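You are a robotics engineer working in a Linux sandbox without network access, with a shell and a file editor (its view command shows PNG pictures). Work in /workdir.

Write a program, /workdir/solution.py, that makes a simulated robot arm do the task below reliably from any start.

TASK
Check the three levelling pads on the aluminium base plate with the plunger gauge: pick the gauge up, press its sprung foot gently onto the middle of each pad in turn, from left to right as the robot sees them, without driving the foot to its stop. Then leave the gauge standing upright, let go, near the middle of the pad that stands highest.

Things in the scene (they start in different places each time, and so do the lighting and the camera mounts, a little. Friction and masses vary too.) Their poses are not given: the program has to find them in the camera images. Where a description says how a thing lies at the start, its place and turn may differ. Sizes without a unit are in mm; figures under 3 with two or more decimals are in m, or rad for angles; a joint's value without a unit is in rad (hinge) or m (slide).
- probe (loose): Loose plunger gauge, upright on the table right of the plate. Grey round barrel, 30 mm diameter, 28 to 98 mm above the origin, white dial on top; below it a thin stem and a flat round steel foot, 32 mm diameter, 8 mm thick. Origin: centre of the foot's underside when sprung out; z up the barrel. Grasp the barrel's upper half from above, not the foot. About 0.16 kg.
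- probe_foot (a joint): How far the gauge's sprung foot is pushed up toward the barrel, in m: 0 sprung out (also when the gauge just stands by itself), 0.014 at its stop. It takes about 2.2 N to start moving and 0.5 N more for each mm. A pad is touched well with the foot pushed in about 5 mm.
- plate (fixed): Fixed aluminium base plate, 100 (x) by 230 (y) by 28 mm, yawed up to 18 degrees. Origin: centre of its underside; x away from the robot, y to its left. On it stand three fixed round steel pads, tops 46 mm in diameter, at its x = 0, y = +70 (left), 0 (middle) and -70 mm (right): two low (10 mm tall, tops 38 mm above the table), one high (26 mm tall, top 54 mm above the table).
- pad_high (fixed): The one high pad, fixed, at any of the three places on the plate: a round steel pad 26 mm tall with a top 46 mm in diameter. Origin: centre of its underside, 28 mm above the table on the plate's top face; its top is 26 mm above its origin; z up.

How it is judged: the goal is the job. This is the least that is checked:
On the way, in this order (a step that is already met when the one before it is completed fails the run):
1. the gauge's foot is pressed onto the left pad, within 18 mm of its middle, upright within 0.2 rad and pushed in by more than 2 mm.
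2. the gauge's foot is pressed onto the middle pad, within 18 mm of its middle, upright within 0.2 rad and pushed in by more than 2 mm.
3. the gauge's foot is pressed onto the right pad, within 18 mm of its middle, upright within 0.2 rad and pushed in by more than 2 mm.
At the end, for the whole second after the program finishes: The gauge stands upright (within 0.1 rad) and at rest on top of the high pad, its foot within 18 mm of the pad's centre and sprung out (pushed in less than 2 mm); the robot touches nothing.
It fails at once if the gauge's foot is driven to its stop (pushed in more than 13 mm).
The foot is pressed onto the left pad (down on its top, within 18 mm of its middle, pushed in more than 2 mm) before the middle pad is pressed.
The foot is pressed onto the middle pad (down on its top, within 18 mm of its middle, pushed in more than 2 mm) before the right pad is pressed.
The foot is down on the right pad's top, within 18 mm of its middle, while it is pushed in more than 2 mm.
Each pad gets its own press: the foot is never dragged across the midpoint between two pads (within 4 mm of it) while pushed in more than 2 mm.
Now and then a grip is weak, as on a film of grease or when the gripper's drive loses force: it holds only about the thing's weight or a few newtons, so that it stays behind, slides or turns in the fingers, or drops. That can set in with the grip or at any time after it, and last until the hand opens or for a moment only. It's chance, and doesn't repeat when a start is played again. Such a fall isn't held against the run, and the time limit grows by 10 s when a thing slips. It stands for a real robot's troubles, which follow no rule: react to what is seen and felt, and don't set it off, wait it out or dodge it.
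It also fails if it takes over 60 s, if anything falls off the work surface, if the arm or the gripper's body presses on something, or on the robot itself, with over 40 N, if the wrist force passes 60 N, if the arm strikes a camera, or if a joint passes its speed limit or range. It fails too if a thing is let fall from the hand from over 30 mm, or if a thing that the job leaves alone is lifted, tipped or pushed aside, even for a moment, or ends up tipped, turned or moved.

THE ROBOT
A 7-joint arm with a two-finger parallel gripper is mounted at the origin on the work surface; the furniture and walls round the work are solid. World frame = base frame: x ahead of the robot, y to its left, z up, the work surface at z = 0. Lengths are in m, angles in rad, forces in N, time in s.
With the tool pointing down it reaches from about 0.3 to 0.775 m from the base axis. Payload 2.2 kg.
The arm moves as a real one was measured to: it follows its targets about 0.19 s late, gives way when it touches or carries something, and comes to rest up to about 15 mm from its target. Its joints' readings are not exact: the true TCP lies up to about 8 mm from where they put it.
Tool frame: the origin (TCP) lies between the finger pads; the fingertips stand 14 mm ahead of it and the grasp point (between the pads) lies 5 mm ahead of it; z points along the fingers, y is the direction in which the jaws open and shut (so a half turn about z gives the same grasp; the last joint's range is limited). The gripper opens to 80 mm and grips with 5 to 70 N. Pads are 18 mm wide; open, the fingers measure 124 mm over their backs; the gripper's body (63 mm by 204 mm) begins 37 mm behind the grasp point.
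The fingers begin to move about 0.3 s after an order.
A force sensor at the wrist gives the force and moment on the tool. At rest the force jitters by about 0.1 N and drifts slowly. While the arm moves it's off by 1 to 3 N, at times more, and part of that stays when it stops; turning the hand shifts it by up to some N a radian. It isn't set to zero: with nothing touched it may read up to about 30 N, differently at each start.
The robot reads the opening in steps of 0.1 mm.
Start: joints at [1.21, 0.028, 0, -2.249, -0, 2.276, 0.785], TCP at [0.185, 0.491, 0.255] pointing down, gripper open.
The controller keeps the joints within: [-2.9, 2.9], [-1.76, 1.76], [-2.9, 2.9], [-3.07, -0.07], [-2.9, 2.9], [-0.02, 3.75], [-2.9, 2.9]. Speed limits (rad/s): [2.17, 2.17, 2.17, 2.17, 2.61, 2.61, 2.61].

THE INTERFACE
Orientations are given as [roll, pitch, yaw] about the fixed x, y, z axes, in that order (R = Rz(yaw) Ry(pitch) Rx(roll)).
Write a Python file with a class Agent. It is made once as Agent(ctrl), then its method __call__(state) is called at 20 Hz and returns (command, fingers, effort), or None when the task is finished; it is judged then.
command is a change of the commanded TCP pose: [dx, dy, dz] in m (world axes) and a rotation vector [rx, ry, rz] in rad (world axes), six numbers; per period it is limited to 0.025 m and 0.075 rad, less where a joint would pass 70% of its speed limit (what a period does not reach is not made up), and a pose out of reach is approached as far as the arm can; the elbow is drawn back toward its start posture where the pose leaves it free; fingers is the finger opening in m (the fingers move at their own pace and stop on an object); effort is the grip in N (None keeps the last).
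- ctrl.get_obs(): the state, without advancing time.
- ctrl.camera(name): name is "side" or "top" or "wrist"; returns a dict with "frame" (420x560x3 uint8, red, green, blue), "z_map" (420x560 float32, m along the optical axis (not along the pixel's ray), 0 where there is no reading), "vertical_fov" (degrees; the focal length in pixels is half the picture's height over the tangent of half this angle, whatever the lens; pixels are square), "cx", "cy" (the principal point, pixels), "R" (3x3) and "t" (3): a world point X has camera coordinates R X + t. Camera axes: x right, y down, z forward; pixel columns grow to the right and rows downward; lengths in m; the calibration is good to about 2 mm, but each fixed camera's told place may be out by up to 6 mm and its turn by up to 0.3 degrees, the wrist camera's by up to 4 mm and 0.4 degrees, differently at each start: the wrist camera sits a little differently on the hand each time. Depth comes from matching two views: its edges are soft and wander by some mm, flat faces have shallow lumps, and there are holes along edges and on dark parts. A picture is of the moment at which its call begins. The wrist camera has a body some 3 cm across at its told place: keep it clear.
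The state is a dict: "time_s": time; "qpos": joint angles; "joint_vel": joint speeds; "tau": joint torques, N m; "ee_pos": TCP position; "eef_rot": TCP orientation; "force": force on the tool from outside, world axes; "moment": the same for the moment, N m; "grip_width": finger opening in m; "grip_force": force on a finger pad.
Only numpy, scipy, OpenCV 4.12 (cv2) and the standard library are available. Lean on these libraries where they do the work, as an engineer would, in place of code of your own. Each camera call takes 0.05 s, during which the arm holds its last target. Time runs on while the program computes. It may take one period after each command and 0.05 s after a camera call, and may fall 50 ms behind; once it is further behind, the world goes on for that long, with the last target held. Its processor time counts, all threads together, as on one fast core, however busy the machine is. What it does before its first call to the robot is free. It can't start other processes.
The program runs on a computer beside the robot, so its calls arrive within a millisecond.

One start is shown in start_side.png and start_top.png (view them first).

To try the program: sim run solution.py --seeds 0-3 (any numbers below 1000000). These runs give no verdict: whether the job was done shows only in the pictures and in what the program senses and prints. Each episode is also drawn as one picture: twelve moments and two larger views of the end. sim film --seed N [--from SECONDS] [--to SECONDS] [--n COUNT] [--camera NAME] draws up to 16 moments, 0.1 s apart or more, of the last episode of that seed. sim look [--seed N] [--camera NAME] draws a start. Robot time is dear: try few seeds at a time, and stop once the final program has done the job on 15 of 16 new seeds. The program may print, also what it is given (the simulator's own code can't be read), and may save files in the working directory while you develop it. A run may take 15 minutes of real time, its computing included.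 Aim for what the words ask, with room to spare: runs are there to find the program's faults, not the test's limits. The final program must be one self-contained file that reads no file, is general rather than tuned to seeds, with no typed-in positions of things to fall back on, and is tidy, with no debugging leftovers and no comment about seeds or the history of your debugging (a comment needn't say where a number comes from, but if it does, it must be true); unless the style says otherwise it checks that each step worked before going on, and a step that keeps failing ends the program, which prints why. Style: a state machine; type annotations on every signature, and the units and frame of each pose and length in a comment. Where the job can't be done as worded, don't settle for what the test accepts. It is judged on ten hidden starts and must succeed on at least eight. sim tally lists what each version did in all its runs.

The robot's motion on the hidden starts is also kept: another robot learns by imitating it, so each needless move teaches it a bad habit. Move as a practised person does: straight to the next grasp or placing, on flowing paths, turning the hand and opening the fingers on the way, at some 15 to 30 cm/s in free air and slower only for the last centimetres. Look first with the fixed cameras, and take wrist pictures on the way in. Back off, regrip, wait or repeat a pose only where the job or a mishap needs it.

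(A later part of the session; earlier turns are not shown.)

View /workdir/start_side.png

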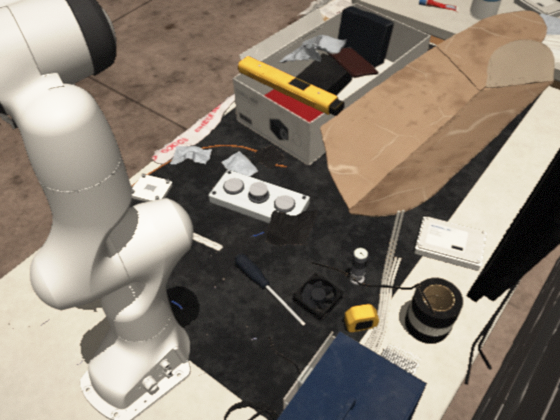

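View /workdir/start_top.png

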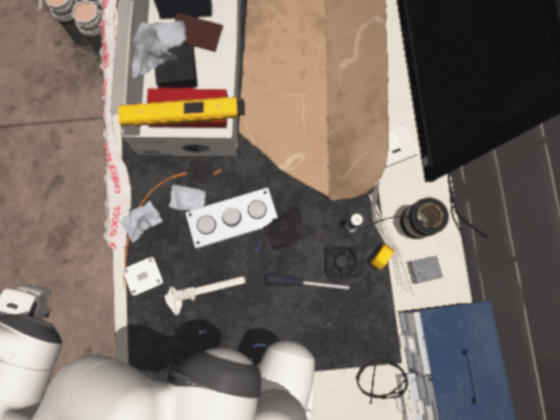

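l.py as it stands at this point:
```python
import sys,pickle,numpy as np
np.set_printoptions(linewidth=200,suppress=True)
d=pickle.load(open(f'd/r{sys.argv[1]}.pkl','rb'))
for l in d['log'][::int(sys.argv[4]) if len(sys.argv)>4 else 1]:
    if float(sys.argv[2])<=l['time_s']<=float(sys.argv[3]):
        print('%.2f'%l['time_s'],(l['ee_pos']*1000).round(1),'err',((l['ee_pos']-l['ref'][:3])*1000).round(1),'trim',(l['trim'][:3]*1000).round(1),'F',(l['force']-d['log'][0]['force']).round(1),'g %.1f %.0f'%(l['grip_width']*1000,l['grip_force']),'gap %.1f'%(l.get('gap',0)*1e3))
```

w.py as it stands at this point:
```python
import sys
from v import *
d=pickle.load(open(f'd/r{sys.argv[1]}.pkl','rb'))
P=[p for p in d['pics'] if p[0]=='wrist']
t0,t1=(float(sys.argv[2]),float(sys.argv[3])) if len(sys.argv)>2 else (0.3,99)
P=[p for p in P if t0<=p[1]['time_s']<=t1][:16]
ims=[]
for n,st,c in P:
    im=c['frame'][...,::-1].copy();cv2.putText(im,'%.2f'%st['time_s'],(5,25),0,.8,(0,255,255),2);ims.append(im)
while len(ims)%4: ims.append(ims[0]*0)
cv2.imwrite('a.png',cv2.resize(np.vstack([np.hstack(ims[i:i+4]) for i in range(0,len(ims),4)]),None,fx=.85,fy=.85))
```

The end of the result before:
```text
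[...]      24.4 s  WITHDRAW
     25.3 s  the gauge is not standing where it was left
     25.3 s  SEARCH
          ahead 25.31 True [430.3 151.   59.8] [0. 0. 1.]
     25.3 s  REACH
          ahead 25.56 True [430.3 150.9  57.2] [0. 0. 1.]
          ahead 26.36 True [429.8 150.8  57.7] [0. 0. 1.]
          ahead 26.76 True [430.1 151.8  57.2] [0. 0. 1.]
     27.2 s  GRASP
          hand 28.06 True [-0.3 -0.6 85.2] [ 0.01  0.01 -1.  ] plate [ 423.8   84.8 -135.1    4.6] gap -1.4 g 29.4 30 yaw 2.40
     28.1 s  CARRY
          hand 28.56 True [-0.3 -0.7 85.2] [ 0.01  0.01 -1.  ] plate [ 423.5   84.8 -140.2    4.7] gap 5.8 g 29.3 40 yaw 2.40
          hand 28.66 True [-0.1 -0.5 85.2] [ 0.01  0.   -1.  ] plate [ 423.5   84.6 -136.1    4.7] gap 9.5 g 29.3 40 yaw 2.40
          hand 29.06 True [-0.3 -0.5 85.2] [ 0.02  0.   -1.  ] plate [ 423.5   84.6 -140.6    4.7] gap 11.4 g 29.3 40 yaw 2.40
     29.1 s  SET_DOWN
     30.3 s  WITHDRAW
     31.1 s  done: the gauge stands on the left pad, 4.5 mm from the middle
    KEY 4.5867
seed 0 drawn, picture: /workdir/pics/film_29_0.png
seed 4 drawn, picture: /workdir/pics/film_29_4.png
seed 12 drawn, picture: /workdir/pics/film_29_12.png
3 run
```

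```bash
cd /workdir; python3 l.py 0 3 6.5 2;  python3 l.py 0 7.6 13.2;python3 l.py 0 16.2 19 2; python3 w.py 0 0.3 7.7; rm -f d/k* d/r4.pkl d/r12.pkl
```

View /workdir/a.png

```text
3.02 [408.9 -46.4 171.3] err [-3.1 -7.8  4.2] trim [-1.5  1.5  0.6] F [-10.5  -8.1   1.8] g 80.0 0 gap 48.8
3.17 [422.8 -78.5 166.7] err [-4.5 -4.   5.5] trim [-1.4  1.7  0.5] F [-10.1  -7.3  -0.7] g 80.0 0 gap 44.2
3.32 [431.8 -99.1 162.1] err [-6.7  1.7  5.3] trim [-0.9  1.9  0.2] F [-8.7 -8.7 -0.1] g 80.0 0 gap 39.5
3.47 [ 436.8 -107.4  158.3] err [-6.1  3.4  3.2] trim [ 0.1  1.8 -0.3] F [-9.9 -7.   0. ] g 80.0 0 gap 35.7
3.57 [ 438.4 -107.9  156.6] err [-4.8  3.7  1.6] trim [ 1.1  1.3 -0.5] F [-10.   -7.4  -0.1] g 80.0 0 gap 34.0
3.67 [ 440.3 -107.1  155.3] err [-2.9  4.5  0.4] trim [ 1.7  0.6 -0.6] F [-10.4  -6.7  -0.1] g 80.0 0 gap 32.8
3.77 [ 443.7 -107.1  153.7] err [-0.8  4.9  0. ] trim [ 1.9  0.1 -0.7] F [-10.2  -6.8   0.4] g 80.0 0 gap 31.2
3.87 [ 449.1 -108.8  150.7] err [0.6 4.6 0.7] trim [ 2.  -0.2 -0.8] F [-9.9 -6.4  0.1] g 80.0 0 gap 28.1
3.97 [ 456.8 -111.9  145.4] err [1.  3.9 2.3] trim [ 2.  -0.4 -0.9] F [-10.6  -6.8  -0.1] g 80.0 0 gap 22.9
4.07 [ 466.2 -115.6  137.8] err [0.7 3.4 3.8] trim [ 2.  -0.6 -1. ] F [-10.1  -7.4   1.4] g 80.0 0 gap 15.3
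4.17 [ 476.4 -119.5  128.4] err [0.3 3.  4.3] trim [ 2.  -0.7 -1.1] F [-10.1  -8.3   0.2] g 80.0 0 gap 5.8
4.32 [ 491.6 -125.1  112.6] err [-0.5  2.7  3.4] trim [ 2.  -0.9 -1.3] F [-9.4 -6.8 -0.1] g 80.0 0 gap -10.0
4.42 [ 498.9 -128.4  103.2] err [-2.9  2.6  3.1] trim [ 2.1 -1.1 -1.4] F [-10.9  -6.6  -0.2] g 80.0 0 gap -19.4
4.52 [ 505.3 -130.6   95.7] err [-3.8  2.8  2.5] trim [ 2.5 -1.4 -1.6] F [-9.5 -6.9 -0.8] g 80.0 0 gap -26.8
4.62 [ 509.8 -131.7   90.6] err [-3.5  2.3  1. ] trim [ 2.9 -1.8 -1.6] F [-9.7 -7.1 -0.3] g 80.0 0 gap -32.0
4.77 [ 513.  -132.3   87.3] err [-1.8  1.2 -0.9] trim [ 3.3 -2.1 -1.4] F [-10.2  -7.3  -0.1] g 80.0 0 gap -35.2
4.87 [ 514.  -132.5   87.2] err [-0.8  1.  -1. ] trim [ 3.5 -2.4 -1.3] F [-9.9 -7.1  0.1] g 80.0 0 gap -35.4
4.97 [ 514.9 -132.4   87. ] err [ 0.2  0.9 -1.2] trim [ 3.5 -2.6 -1.1] F [-9.9 -6.8  0.1] g 80.0 0 gap -35.6
5.07 [ 515.6 -132.2   86.7] err [ 0.7  0.7 -1.4] trim [ 3.4 -2.7 -0.9] F [-9.9 -7.  -0.4] g 73.8 0 gap -35.9
5.17 [ 516.  -132.3   86.2] err [ 1.   0.4 -1.8] trim [ 3.2 -2.9 -0.6] F [-10.3  -7.4  -0.3] g 64.2 0 gap -36.4
5.27 [ 516.1 -132.8   85.7] err [ 1.1 -0.1 -2.3] trim [ 2.9 -2.9 -0.3] F [-9.8 -7.3  0.1] g 54.4 0 gap -36.8
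5.37 [ 516.  -133.4   85.3] err [ 1.1 -0.7 -2.7] trim [ 2.7 -2.7  0.1] F [-10.1  -6.8   0. ] g 44.4 0 gap -37.3
5.47 [ 516.  -133.9   84.9] err [ 1.  -1.2 -3.1] trim [ 2.5 -2.5  0.6] F [-10.2  -7.    0.1] g 34.4 0 gap -37.7
5.62 [ 516.4 -133.9   84.7] err [ 1.4 -1.2 -3.3] trim [ 2.5 -2.5  0.6] F [-10.5  -6.6   1.2] g 29.3 40 gap -34.3
5.72 [ 516.5 -133.8   84.7] err [ 1.5 -1.1 -3.3] trim [ 2.5 -2.5  0.6] F [-10.3  -6.9   0.1] g 29.3 40 gap -34.3
5.82 [ 516.7 -134.    85.5] err [ 1.7 -1.3 -2.8] trim [ 2.5 -2.5  0.6] F [-10.2  -7.   -2. ] g 29.3 40 gap -33.6
5.92 [ 518.6 -135.    90.2] err [ 3.7 -2.3 -2.4] trim [ 2.5 -2.5  0.6] F [-9.7 -7.5 -1.9] g 29.3 40 gap -28.8
6.07 [ 522.2 -135.   109.2] err [ 7.2 -2.3 -4.4] trim [ 2.2 -2.4  0.7] F [-10.   -6.   -1.4] g 29.3 40 gap -9.8
6.17 [ 523.8 -134.3  125.8] err [ 8.9 -1.6 -7.5] trim [ 1.8 -2.3  0.9] F [-10.5  -7.7  -1. ] g 29.3 40 gap 6.7
6.27 [ 524.3 -132.9  141.7] err [ 9.4 -0.4 -8.3] trim [ 1.2 -2.2  1.2] F [-11.4  -8.2  -0.9] g 29.3 40 gap 22.7
6.37 [ 524.6 -127.5  153.3] err [10.2  1.8 -5.8] trim [ 0.9 -2.1  1.3] F [-10.   -8.7  -0.6] g 29.3 40 gap 34.3
6.47 [ 522.6 -114.8  157.4] err [10.1  4.5 -3.8] trim [ 0.7 -2.1  1.3] F [-10.5  -9.   -0.9] g 29.3 40 gap 38.3
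7.62 [454.7 184.2 158.8] err [-3.7  8.8 -2.5] trim [ 0.1 -3.2  1.9] F [-10.3  -6.6  -2.4] g 29.3 40 gap 37.4
7.67 [450.8 198.2 160.1] err [-5.3  9.6 -1.2] trim [ 0.1 -3.3  1.9] F [-11.7  -5.8  -2.4] g 29.3 40 gap 37.1
7.77 [444.5 221.2 162.3] err [-7.1  8.4  1. ] trim [ 0.4 -3.6  1.9] F [-11.3  -4.5  -0.8] g 29.3 40 gap 39.3
7.82 [442.5 228.9 162.9] err [-7.3  6.2  1.6] trim [ 0.7 -3.9  1.8] F [-10.2  -4.4  -1.4] g 29.3 40 gap 39.8
7.87 [441.3 233.9 163. ] err [-7.   3.2  1.8] trim [ 1.1 -4.3  1.8] F [-10.1  -5.5  -0.3] g 29.3 40 gap 40.0
7.92 [440.6 236.8 162.5] err [-6.6  0.2  1.2] trim [ 1.5 -4.5  1.7] F [-10.3  -4.8  -0.1] g 29.3 40 gap 39.5
7.97 [440.3 237.9 160.9] err [-6.2 -2.6  0. ] trim [ 1.9 -4.6  1.6] F [-10.3  -6.   -0.4] g 29.3 40 gap 37.9
8.02 [440.2 237.7 158.3] err [-5.9 -4.7 -1. ] trim [ 2.2 -4.5  1.5] F [-10.4  -7.   -0.8] g 29.3 40 gap 35.3
8.07 [440.5 237.1 154.6] err [-5.4 -5.7 -1.4] trim [ 2.5 -4.3  1.5] F [-10.6  -5.8  -0.7] g 29.3 40 gap 31.6
8.12 [441.  236.1 150.2] err [-4.8 -6.  -0.9] trim [ 2.8 -3.9  1.5] F [-10.5  -6.5  -0.5] g 29.3 40 gap 27.2
8.17 [441.5 235.  145.5] err [-4.2 -6.1  1.8] trim [ 3.1 -3.5  1.5] F [-10.8  -6.9  -1.1] g 29.3 40 gap 22.1
8.27 [442.  233.1 137. ] err [-3.6 -6.4  4.5] trim [ 3.5 -2.7  1.5] F [-9.6 -7.1 -2. ] g 29.3 40 gap 13.7
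8.32 [442.1 232.7 134.2] err [-3.4 -6.5  5.6] trim [ 3.9 -2.   1.5] F [-10.2  -7.4  -1.6] g 29.3 40 gap 10.9
8.37 [442.4 232.6 132.3] err [-3.1 -6.4  4.5] trim [ 4.2 -1.3  1.5] F [-10.3  -7.8  -1.6] g 29.3 40 gap 9.0
8.42 [442.7 232.9 131. ] err [-2.8 -6.2  3.2] trim [ 4.5 -0.6  1.5] F [-10.4  -6.8  -1.1] g 29.3 40 gap 7.7
8.47 [443.3 233.2 130.1] err [-2.2 -5.9  2.3] trim [4.7 0.1 1.5] F [-10.3  -7.   -1.3] g 29.3 40 gap 6.8
8.52 [443.8 233.6 129.4] err [-1.5 -5.7  1.6] trim [4.9 0.7 1.5] F [-10.2  -6.6  -1.4] g 29.3 40 gap 6.1
8.57 [444.3 234.1 129. ] err [-0.8 -5.4  1.1] trim [5.  1.3 1.5] F [-9.7 -7.  -1.6] g 29.3 40 gap 5.7
8.62 [444.7 234.7 128.8] err [-0.2 -5.   2.6] trim [5.  1.9 1.5] F [-9.9 -7.5 -1.6] g 29.3 40 gap 5.5
8.67 [445.1 235.5 128.8] err [ 0.2 -4.4  4.3] trim [5.  2.3 1.5] F [-10.   -7.3  -1.6] g 29.3 40 gap 5.5
8.72 [445.3 236.3 128.8] err [ 0.5 -3.6  6. ] trim [4.9 2.7 1.5] F [-9.9 -7.  -0.7] g 29.3 40 gap 5.5
8.77 [445.5 237.1 128.8] err [ 0.7 -2.8  7.7] trim [4.9 3.  1.5] F [-9.3 -6.9 -1.2] g 29.3 40 gap 5.5
8.82 [445.6 237.9 128.4] err [ 0.7 -2.   9. ] trim [4.8 3.2 1.5] F [-9.9 -6.7 -1.5] g 29.3 40 gap 5.0
8.87 [445.5 238.6 127.6] err [ 0.7 -1.2 10. ] trim [4.7 3.4 1.5] F [-10.3  -6.8  -1.4] g 29.3 40 gap 4.2
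8.92 [445.4 239.2 126.4] err [ 0.5 -0.6 10.4] trim [4.7 3.4 1.5] F [-10.2  -6.8  -0.6] g 29.3 40 gap 3.0
8.97 [445.3 239.7 124.9] err [ 0.4 -0.2 10.2] trim [4.7 3.4 1.5] F [-10.4  -7.6  -0.5] g 29.3 40 gap 1.6
9.02 [445.1 240.  123.1] err [0.3 0.1 9.5] trim [4.7 3.4 1.5] F [-10.2  -6.9  -0.8] g 29.3 40 gap -0.2
9.07 [445.1 240.2 121.4] err [0.2 0.3 8.4] trim [4.7 3.4 1.5] F [-11.   -7.5   1.7] g 29.3 40 gap -1.9
9.12 [445.2 240.4 120.3] err [0.3 0.5 7.7] trim [4.7 3.4 1.5] F [-10.9  -7.5   2.4] g 29.3 40 gap -3.0
9.17 [445.4 240.4 119.8] err [0.5 0.6 7.4] trim [4.7 3.4 1.5] F [-10.6  -7.1   2.5] g 29.3 40 gap -3.6
9.22 [445.6 240.5 119.6] err [0.8 0.7 7.5] trim [4.7 3.4 1.5] F [-10.8  -7.4   2.7] g 29.3 40 gap -3.8
9.27 [445.8 240.6 119.6] err [1.  0.7 7.8] trim [4.7 3.4 1.5] F [-10.5  -7.1   3. ] g 29.3 40 gap -3.7
9.32 [445.9 240.7 119.6] err [1.1 0.8 8.2] trim [4.7 3.4 1.5] F [-10.6  -7.1   2.8] g 29.3 40 gap -3.7
9.37 [446.  240.7 119.7] err [1.2 0.8 8.5] trim [4.7 3.4 1.5] F [-10.6  -7.    2.9] g 29.3 40 gap -3.6
9.42 [446.1 240.7 119.7] err [1.2 0.8 8.8] trim [4.7 3.4 1.5] F [-10.7  -7.    3. ] g 29.3 40 gap -3.6
9.47 [446.1 240.7 119.6] err [1.2 0.9 9. ] trim [4.7 3.4 1.5] F [-10.7  -7.1   3. ] g 29.3 40 gap -3.7
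9.52 [446.  240.8 119.5] err [1.2 0.9 9.2] trim [4.7 3.4 1.5] F [-10.7  -7.    2.9] g 29.3 40 gap -3.9
9.57 [446.  240.8 119.3] err [1.2 0.9 9.3] trim [4.7 3.4 1.5] F [-10.6  -7.1   3.1] g 29.3 40 gap -4.0
9.62 [446.  240.8 119.1] err [1.2 0.9 9.4] trim [4.7 3.4 1.5] F [-10.5  -7.    3.2] g 29.3 40 gap -4.2
9.67 [446.1 240.8 118.9] err [1.2 0.9 9.5] trim [4.7 3.4 1.5] F [-10.8  -7.2   3.4] g 29.3 40 gap -4.4
9.72 [446.1 240.8 118.7] err [1.2 1.  9.3] trim [4.7 3.4 1.5] F [-11.   -7.2   3.2] g 29.3 40 gap -4.6
9.77 [446.1 240.9 118.5] err [1.3 1.  9.1] trim [4.7 3.4 1.5] F [-10.9  -7.    3.4] g 29.3 40 gap -4.8
9.82 [446.1 240.9 118.3] err [1.3 1.  9. ] trim [4.7 3.4 1.5] F [-10.8  -7.1   3.4] g 29.3 40 gap -20.5
9.92 [446.2 240.9 118.1] err [1.3 1.  8.7] trim [4.7 3.4 1.5] F [-11.   -7.    3.6] g 29.3 40 gap -20.8
9.97 [446.2 240.9 118. ] err [1.3 1.  8.7] trim [4.7 3.4 1.5] F [-11.2  -7.2   3.6] g 29.3 40 gap -20.8
10.02 [446.2 240.9 118.1] err [1.4 1.  8.7] trim [4.7 3.4 1.5] F [-11.3  -7.1   3.4] g 29.3 40 gap -20.8
10.07 [446.6 241.1 118.4] err [1.8 1.2 9. ] trim [4.7 3.4 1.5] F [-11.1  -7.    2.9] g 29.3 40 gap -20.5
10.12 [447.6 241.6 119.2] err [2.8 1.7 9.4] trim [4.7 3.4 1.5] F [-10.4  -7.3   1.8] g 29.3 40 gap -19.6
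10.17 [449.1 242.2 121. ] err [4.3 2.4 9.2] trim [4.7 3.4 1.5] F [-11.   -6.2   0.9] g 29.3 40 gap -17.8
10.22 [450.7 242.8 123.9] err [5.8 3.  7.7] trim [4.7 3.4 1.5] F [-10.6  -6.4  -2. ] g 29.3 40 gap -14.9
10.27 [451.7 243.2 127.6] err [6.8 3.3 4.6] trim [4.5 3.4 1.5] F [-10.8  -7.1  -2.7] g 29.3 40 gap -11.6
10.37 [453.2 243.6 137.9] err [ 8.4  3.8 -3. ] trim [4.1 3.2 1.5] F [-9.6 -7.8 -2.3] g 29.3 40 gap -1.4
10.42 [453.8 243.9 143.3] err [ 9.   4.  -5.8] trim [3.7 3.  1.6] F [-9.8 -6.3 -0.5] g 29.3 40 gap 4.0
10.47 [454.2 243.8 148. ] err [ 9.3  3.9 -7.4] trim [3.4 2.8 1.7] F [-9.6 -6.  -1.2] g 29.3 40 gap 8.7
10.52 [454.5 243.  151.7] err [ 9.6  3.1 -7.4] trim [3.2 2.7 1.7] F [-9.8 -6.2 -0.6] g 29.3 40 gap 12.4
10.57 [454.6 240.6 154.2] err [ 9.8  1.2 -6.4] trim [3.1 2.6 1.8] F [-9.6 -5.8 -0.5] g 29.3 40 gap 15.0
10.62 [454.1 235.9 155.4] err [10.  -0.9 -5.4] trim [2.9 2.6 1.8] F [-8.9 -6.  -0.8] g 29.3 40 gap 16.4
10.72 [450.9 219.  154.9] err [10.  -2.8 -6. ] trim [2.8 2.5 1.9] F [-9.6 -7.3  0.4] g 29.3 40 gap 15.9
10.77 [448.9 209.2 154.3] err [10.5 -1.3 -6.8] trim [2.6 2.5 2. ] F [-11.1  -8.   -0.8] g 29.3 40 gap 15.2
10.82 [447.  199.9 153.8] err [11.2  1.5 -7.3] trim [2.4 2.5 2.2] F [-10.4  -8.6  -1.4] g 29.3 40 gap 14.8
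10.87 [444.8 191.  153.2] err [11.5  3.6 -8. ] trim [2.  2.6 2.4] F [-11.   -8.5  -1.3] g 29.3 40 gap 14.2
10.92 [442.6 183.3 152.3] err [11.1  4.3 -8.7] trim [1.5 2.7 2.7] F [-9.  -8.8 -1.3] g 29.3 40 gap 13.3
10.97 [440.8 177.8 151.1] err [10.3  3.9 -8.5] trim [0.8 2.7 3.1] F [-9.6 -7.8 -1.4] g 29.3 40 gap 12.1
11.02 [439.2 174.4 149.7] err [ 9.1  2.7 -5.6] trim [0.1 2.8 3.1] F [-9.6 -8.3 -0.9] g 29.3 40 gap 11.0
11.12 [436.4 172.4 147. ] err [ 6.4  1.4 -0.6] trim [-0.6  2.7  3.1] F [-10.7  -7.3  -1.8] g 29.3 40 gap 8.3
11.17 [435.5 172.2 146.2] err [5.4 1.3 1.9] trim [-1.2  2.6  3.1] F [-10.8  -6.5  -1.6] g 29.3 40 gap 7.4
11.22 [435.  172.  145.6] err [4.9 1.2 3.6] trim [-1.7  2.4  3.1] F [-10.4  -6.4  -1.8] g 29.3 40 gap 6.9
11.27 [434.6 172.  145.1] err [4.5 1.1 4.8] trim [-2.2  2.3  3.1] F [-10.2  -6.8  -1. ] g 29.3 40 gap 6.3
11.32 [434.1 171.9 144.5] err [4. 1. 6.] trim [-2.6  2.2  3.1] F [-10.2  -7.1  -1.1] g 29.3 40 gap 5.7
11.37 [433.6 171.8 143.8] err [3.3 0.9 7.1] trim [-3.   2.1  3.1] F [-10.1  -6.9  -1.3] g 29.3 40 gap 5.0
11.42 [432.9 171.6 143. ] err [2.3 0.9 8.1] trim [-3.2  2.   3.1] F [-9.9 -7.3 -1.9] g 29.3 40 gap 4.2
11.47 [432.1 171.5 142. ] err [1.3 0.8 8.9] trim [-3.4  1.9  3.1] F [-9.9 -7.  -1.9] g 29.3 40 gap 3.3
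11.52 [431.2 171.3 141.1] err [0.3 0.6 9.4] trim [-3.4  1.9  3.1] F [-10.   -7.   -1.7] g 29.3 40 gap 2.3
11.57 [430.4 171.1 140. ] err [-0.5  0.5  9.6] trim [-3.4  1.9  3.1] F [-10.3  -6.7  -1.2] g 29.3 40 gap 1.2
11.62 [429.7 171.  138.8] err [-1.3  0.3  9.4] trim [-3.4  1.9  3.1] F [-10.3  -7.1  -1. ] g 29.3 40 gap 0.1
11.67 [429.1 171.  137.7] err [-1.8  0.3  9.1] trim [-3.4  1.9  3.1] F [-10.5  -7.4   1.8] g 29.3 40 gap -1.1
11.72 [429.  171.  137.1] err [-1.9  0.3  9.2] trim [-3.4  1.9  3.1] F [-10.3  -7.7   1.9] g 29.3 40 gap -1.7
11.77 [429.1 171.1 136.8] err [-1.9  0.4  9.5] trim [-3.4  1.9  3.1] F [-10.4  -7.6   2.1] g 29.3 40 gap -1.9
11.82 [429.2 171.1 136.7] err [-1.8  0.4 10. ] trim [-3.4  1.9  3.1] F [-10.4  -7.5   2.2] g 29.3 40 gap -2.1
11.87 [429.3 171.2 136.6] err [-1.7  0.5 10.4] trim [-3.4  1.9  3.1] F [-10.5  -7.5   2.3] g 29.3 40 gap -2.2
11.92 [429.3 171.2 136.4] err [-1.6  0.5 10.8] trim [-3.4  1.9  3.1] F [-9.9 -7.5  2.5] g 29.3 40 gap -2.4
11.97 [429.4 171.2 136.1] err [-1.6  0.6 11. ] trim [-3.4  1.9  3.1] F [-10.1  -7.4   2.4] g 29.3 40 gap -2.6
12.02 [429.3 171.2 135.8] err [-1.6  0.6 11. ] trim [-3.4  1.9  3.1] F [-10.2  -7.7   2.4] g 29.3 40 gap -3.0
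12.07 [429.3 171.2 135.5] err [-1.6  0.6 11. ] trim [-3.4  1.9  3.1] F [-10.1  -7.5   2.6] g 29.3 40 gap -3.3
12.12 [429.3 171.2 135.1] err [-1.6  0.6 11. ] trim [-3.4  1.9  3.1] F [-10.1  -7.4   3.1] g 29.3 40 gap -3.7
12.17 [429.3 171.2 134.8] err [-1.6  0.6 11. ] trim [-3.4  1.9  3.1] F [-10.2  -7.4   2.9] g 29.3 40 gap -4.0
12.22 [429.3 171.3 134.5] err [-1.7  0.6 11. ] trim [-3.4  1.9  3.1] F [-10.2  -7.3   3.3] g 29.3 40 gap -4.2
12.27 [429.3 171.3 134.3] err [-1.7  0.6 11.1] trim [-3.4  1.9  3.1] F [-10.3  -7.2   3.3] g 29.3 40 gap -4.5
12.32 [429.2 171.3 134.1] err [-1.7  0.6 10.9] trim [-3.4  1.9  3.1] F [-10.1  -7.1   3.3] g 29.3 40 gap -4.6
12.37 [429.2 171.3 134. ] err [-1.7  0.6 10.8] trim [-3.4  1.9  3.1] F [-10.1  -7.    3.4] g 29.3 40 gap -4.8
12.42 [429.2 171.3 133.9] err [-1.7  0.6 10.6] trim [-3.4  1.9  3.1] F [-10.4  -7.    3.6] g 29.3 40 gap 11.5
12.52 [429.1 171.3 133.7] err [-1.8  0.7 10.5] trim [-3.4  1.9  3.1] F [-9.9 -7.   3.6] g 29.3 40 gap 11.4
12.57 [429.1 171.3 133.7] err [-1.8  0.7 10.5] trim [-3.4  1.9  3.1] F [-10.   -7.1   3.7] g 29.3 40 gap 11.3
12.62 [429.1 171.3 133.7] err [-1.8  0.7 10.5] trim [-3.4  1.9  3.1] F [-9.9 -7.2  3.7] g 29.3 40 gap 11.3
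12.67 [429.2 171.4 133.8] err [-1.7  0.7 10.5] trim [-3.4  1.9  3.1] F [-10.4  -7.6   3.4] g 29.3 40 gap 11.4
12.72 [429.5 171.5 134.2] err [-1.5  0.8 10.5] trim [-3.4  1.9  3.1] F [-10.8  -7.8   2.6] g 29.3 40 gap 11.9
12.77 [430.1 171.7 135.7] err [-0.9  1.   9.9] trim [-3.4  1.9  3.1] F [-11.   -7.2   2.1] g 29.3 40 gap 13.3
12.82 [430.7 172.  138.2] err [-0.2  1.3  7.9] trim [-3.4  1.9  3.1] F [-10.7  -7.5   0.5] g 29.3 40 gap 15.8
12.87 [430.9 172.2 141.4] err [0.  1.5 4.6] trim [-3.4  1.8  3. ] F [-10.2  -6.9  -1.7] g 29.3 40 gap 18.9
12.97 [431.2 172.6 148.3] err [ 0.2  1.9 -3.2] trim [-3.5  1.6  3. ] F [-9.3 -7.  -0.4] g 29.3 40 gap 25.7
13.02 [431.3 172.7 151.3] err [ 0.3  2.1 -5.4] trim [-3.5  1.5  3. ] F [-9.6 -7.7 -1.4] g 29.3 40 gap 28.7
13.07 [431.3 172.7 153.6] err [ 0.4  2.1 -5.9] trim [-3.5  1.4  3.1] F [-9.6 -6.1 -1. ] g 29.3 40 gap 31.1
13.12 [431.4 172.1 155.2] err [ 0.5  1.4 -5.1] trim [-3.5  1.3  3.1] F [-10.3  -5.4  -0.8] g 29.3 40 gap 32.7
13.17 [431.5 169.9 156.1] err [ 0.7 -0.2 -4.3] trim [-3.5  1.3  3.2] F [-10.1  -5.3  -0.5] g 29.3 40 gap 33.5
16.22 [425.8 162.1 163. ] err [-3.9 -0.6  3.4] trim [-0.5 -0.   3.8] F [-9.6 -6.1 -1. ] g 29.3 40 gap 25.3
16.32 [425.9 169.3 158.5] err [-5.4 -0.6  4.3] trim [ 0.2 -0.7  3.5] F [-9.7 -5.7 -1.2] g 29.3 40 gap 19.7
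16.47 [426.1 169.8 151. ] err [-5.2  0.1  7.3] trim [ 1.4 -0.7  3.5] F [-10.3  -6.9  -1.3] g 29.3 40 gap 12.2
16.57 [426.6 169.6 148.2] err [-4.7 -0.   8. ] trim [ 2.4 -0.6  3.5] F [-10.1  -6.8  -1.3] g 29.3 40 gap 9.5
16.67 [427.2 169.8 146.5] err [-4.  -0.2  9.1] trim [ 3.3 -0.6  3.5] F [-10.1  -6.6  -0.9] g 29.3 40 gap 7.8
16.77 [427.7 169.9 144.9] err [-3.2 -1.   9.4] trim [ 4.1 -0.4  3.5] F [-10.3  -6.7  -1.1] g 29.3 40 gap 6.1
16.87 [428.3 169.8 142.9] err [-2.5 -1.3  9. ] trim [ 4.7 -0.2  3.5] F [-9.7 -7.  -0.9] g 29.3 40 gap 4.1
16.97 [429.2 169.6 140.4] err [-1.7 -1.5  7.5] trim [ 4.9 -0.   3.5] F [-10.2  -7.3  -1.1] g 29.3 40 gap 1.7
17.07 [430.  169.6 138.1] err [-0.9 -1.6  5.2] trim [ 4.9 -0.   3.5] F [-10.7  -7.3   1.4] g 29.3 40 gap -0.7
17.17 [431.  169.9 137.7] err [ 0.2 -1.3  4.8] trim [ 4.9 -0.   3.5] F [-10.6  -6.7   2. ] g 29.3 40 gap -1.0
17.27 [432.  170.1 138.3] err [ 1.1 -1.   5.4] trim [ 4.9 -0.   3.5] F [-10.1  -6.9   0.4] g 29.3 40 gap -0.5
17.37 [432.3 170.1 138.3] err [ 1.5 -1.   5.4] trim [ 4.9 -0.   3.5] F [-10.1  -6.5  -0.2] g 31.5 0 gap -0.5
17.47 [432.8 170.  138.3] err [ 1.9 -1.1  5.4] trim [ 4.9 -0.   3.5] F [-9.9 -7.1 -0.1] g 40.0 0 gap -0.5
17.57 [433.  169.9 138.3] err [ 2.2 -1.3  5.4] trim [ 4.9 -0.   3.5] F [-10.2  -6.7  -0.4] g 49.9 0 gap -0.5
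17.67 [433.2 169.8 138.2] err [ 2.3 -1.4  5.3] trim [4.4 0.3 2.7] F [-10.3  -7.   -0.2] g 59.9 0 gap -0.6
17.77 [433.2 169.8 138.2] err [ 2.4 -1.4  5.3] trim [4.  0.5 2. ] F [-10.3  -7.   -0.2] g 69.9 0 gap -0.6
17.87 [433.2 170.  138.3] err [ 2.4 -1.1  5.4] trim [3.8 0.6 1.7] F [-10.2  -6.8  -0.3] g 78.2 0 gap -0.5
17.97 [434.8 171.  140.3] err [ 3.9 -0.1  5.2] trim [3.6 0.6 1.7] F [-10.3  -6.   -0.3] g 79.8 0 gap 1.5
18.07 [437.4 172.3 148.5] err [6.5 1.3 2.3] trim [3.4 0.6 1.7] F [-10.3  -5.9  -1. ] g 80.0 0 gap 9.7
18.17 [439.5 173.1 163.1] err [ 8.5  2.3 -1.8] trim [2.9 0.5 1.8] F [-9.9 -7.3 -1.1] g 80.0 0 gap 24.3
18.27 [440.9 173.4 178.7] err [ 9.8  2.9 -3.9] trim [1.9 0.1 1.8] F [-9.7 -7.2  0.3] g 80.0 0 gap 39.9
18.37 [440.8 173.3 188.8] err [ 9.6  2.8 -2.8] trim [ 0.3 -0.4  1.7] F [-9.7 -7.1  1.9] g 80.0 0 gap 50.0
18.47 [440.3 173.1 192.9] err [ 9.2  2.7 -0. ] trim [-0.6 -0.7  1.6] F [-9.8 -6.8  0.2] g 80.0 0 gap 54.1
```

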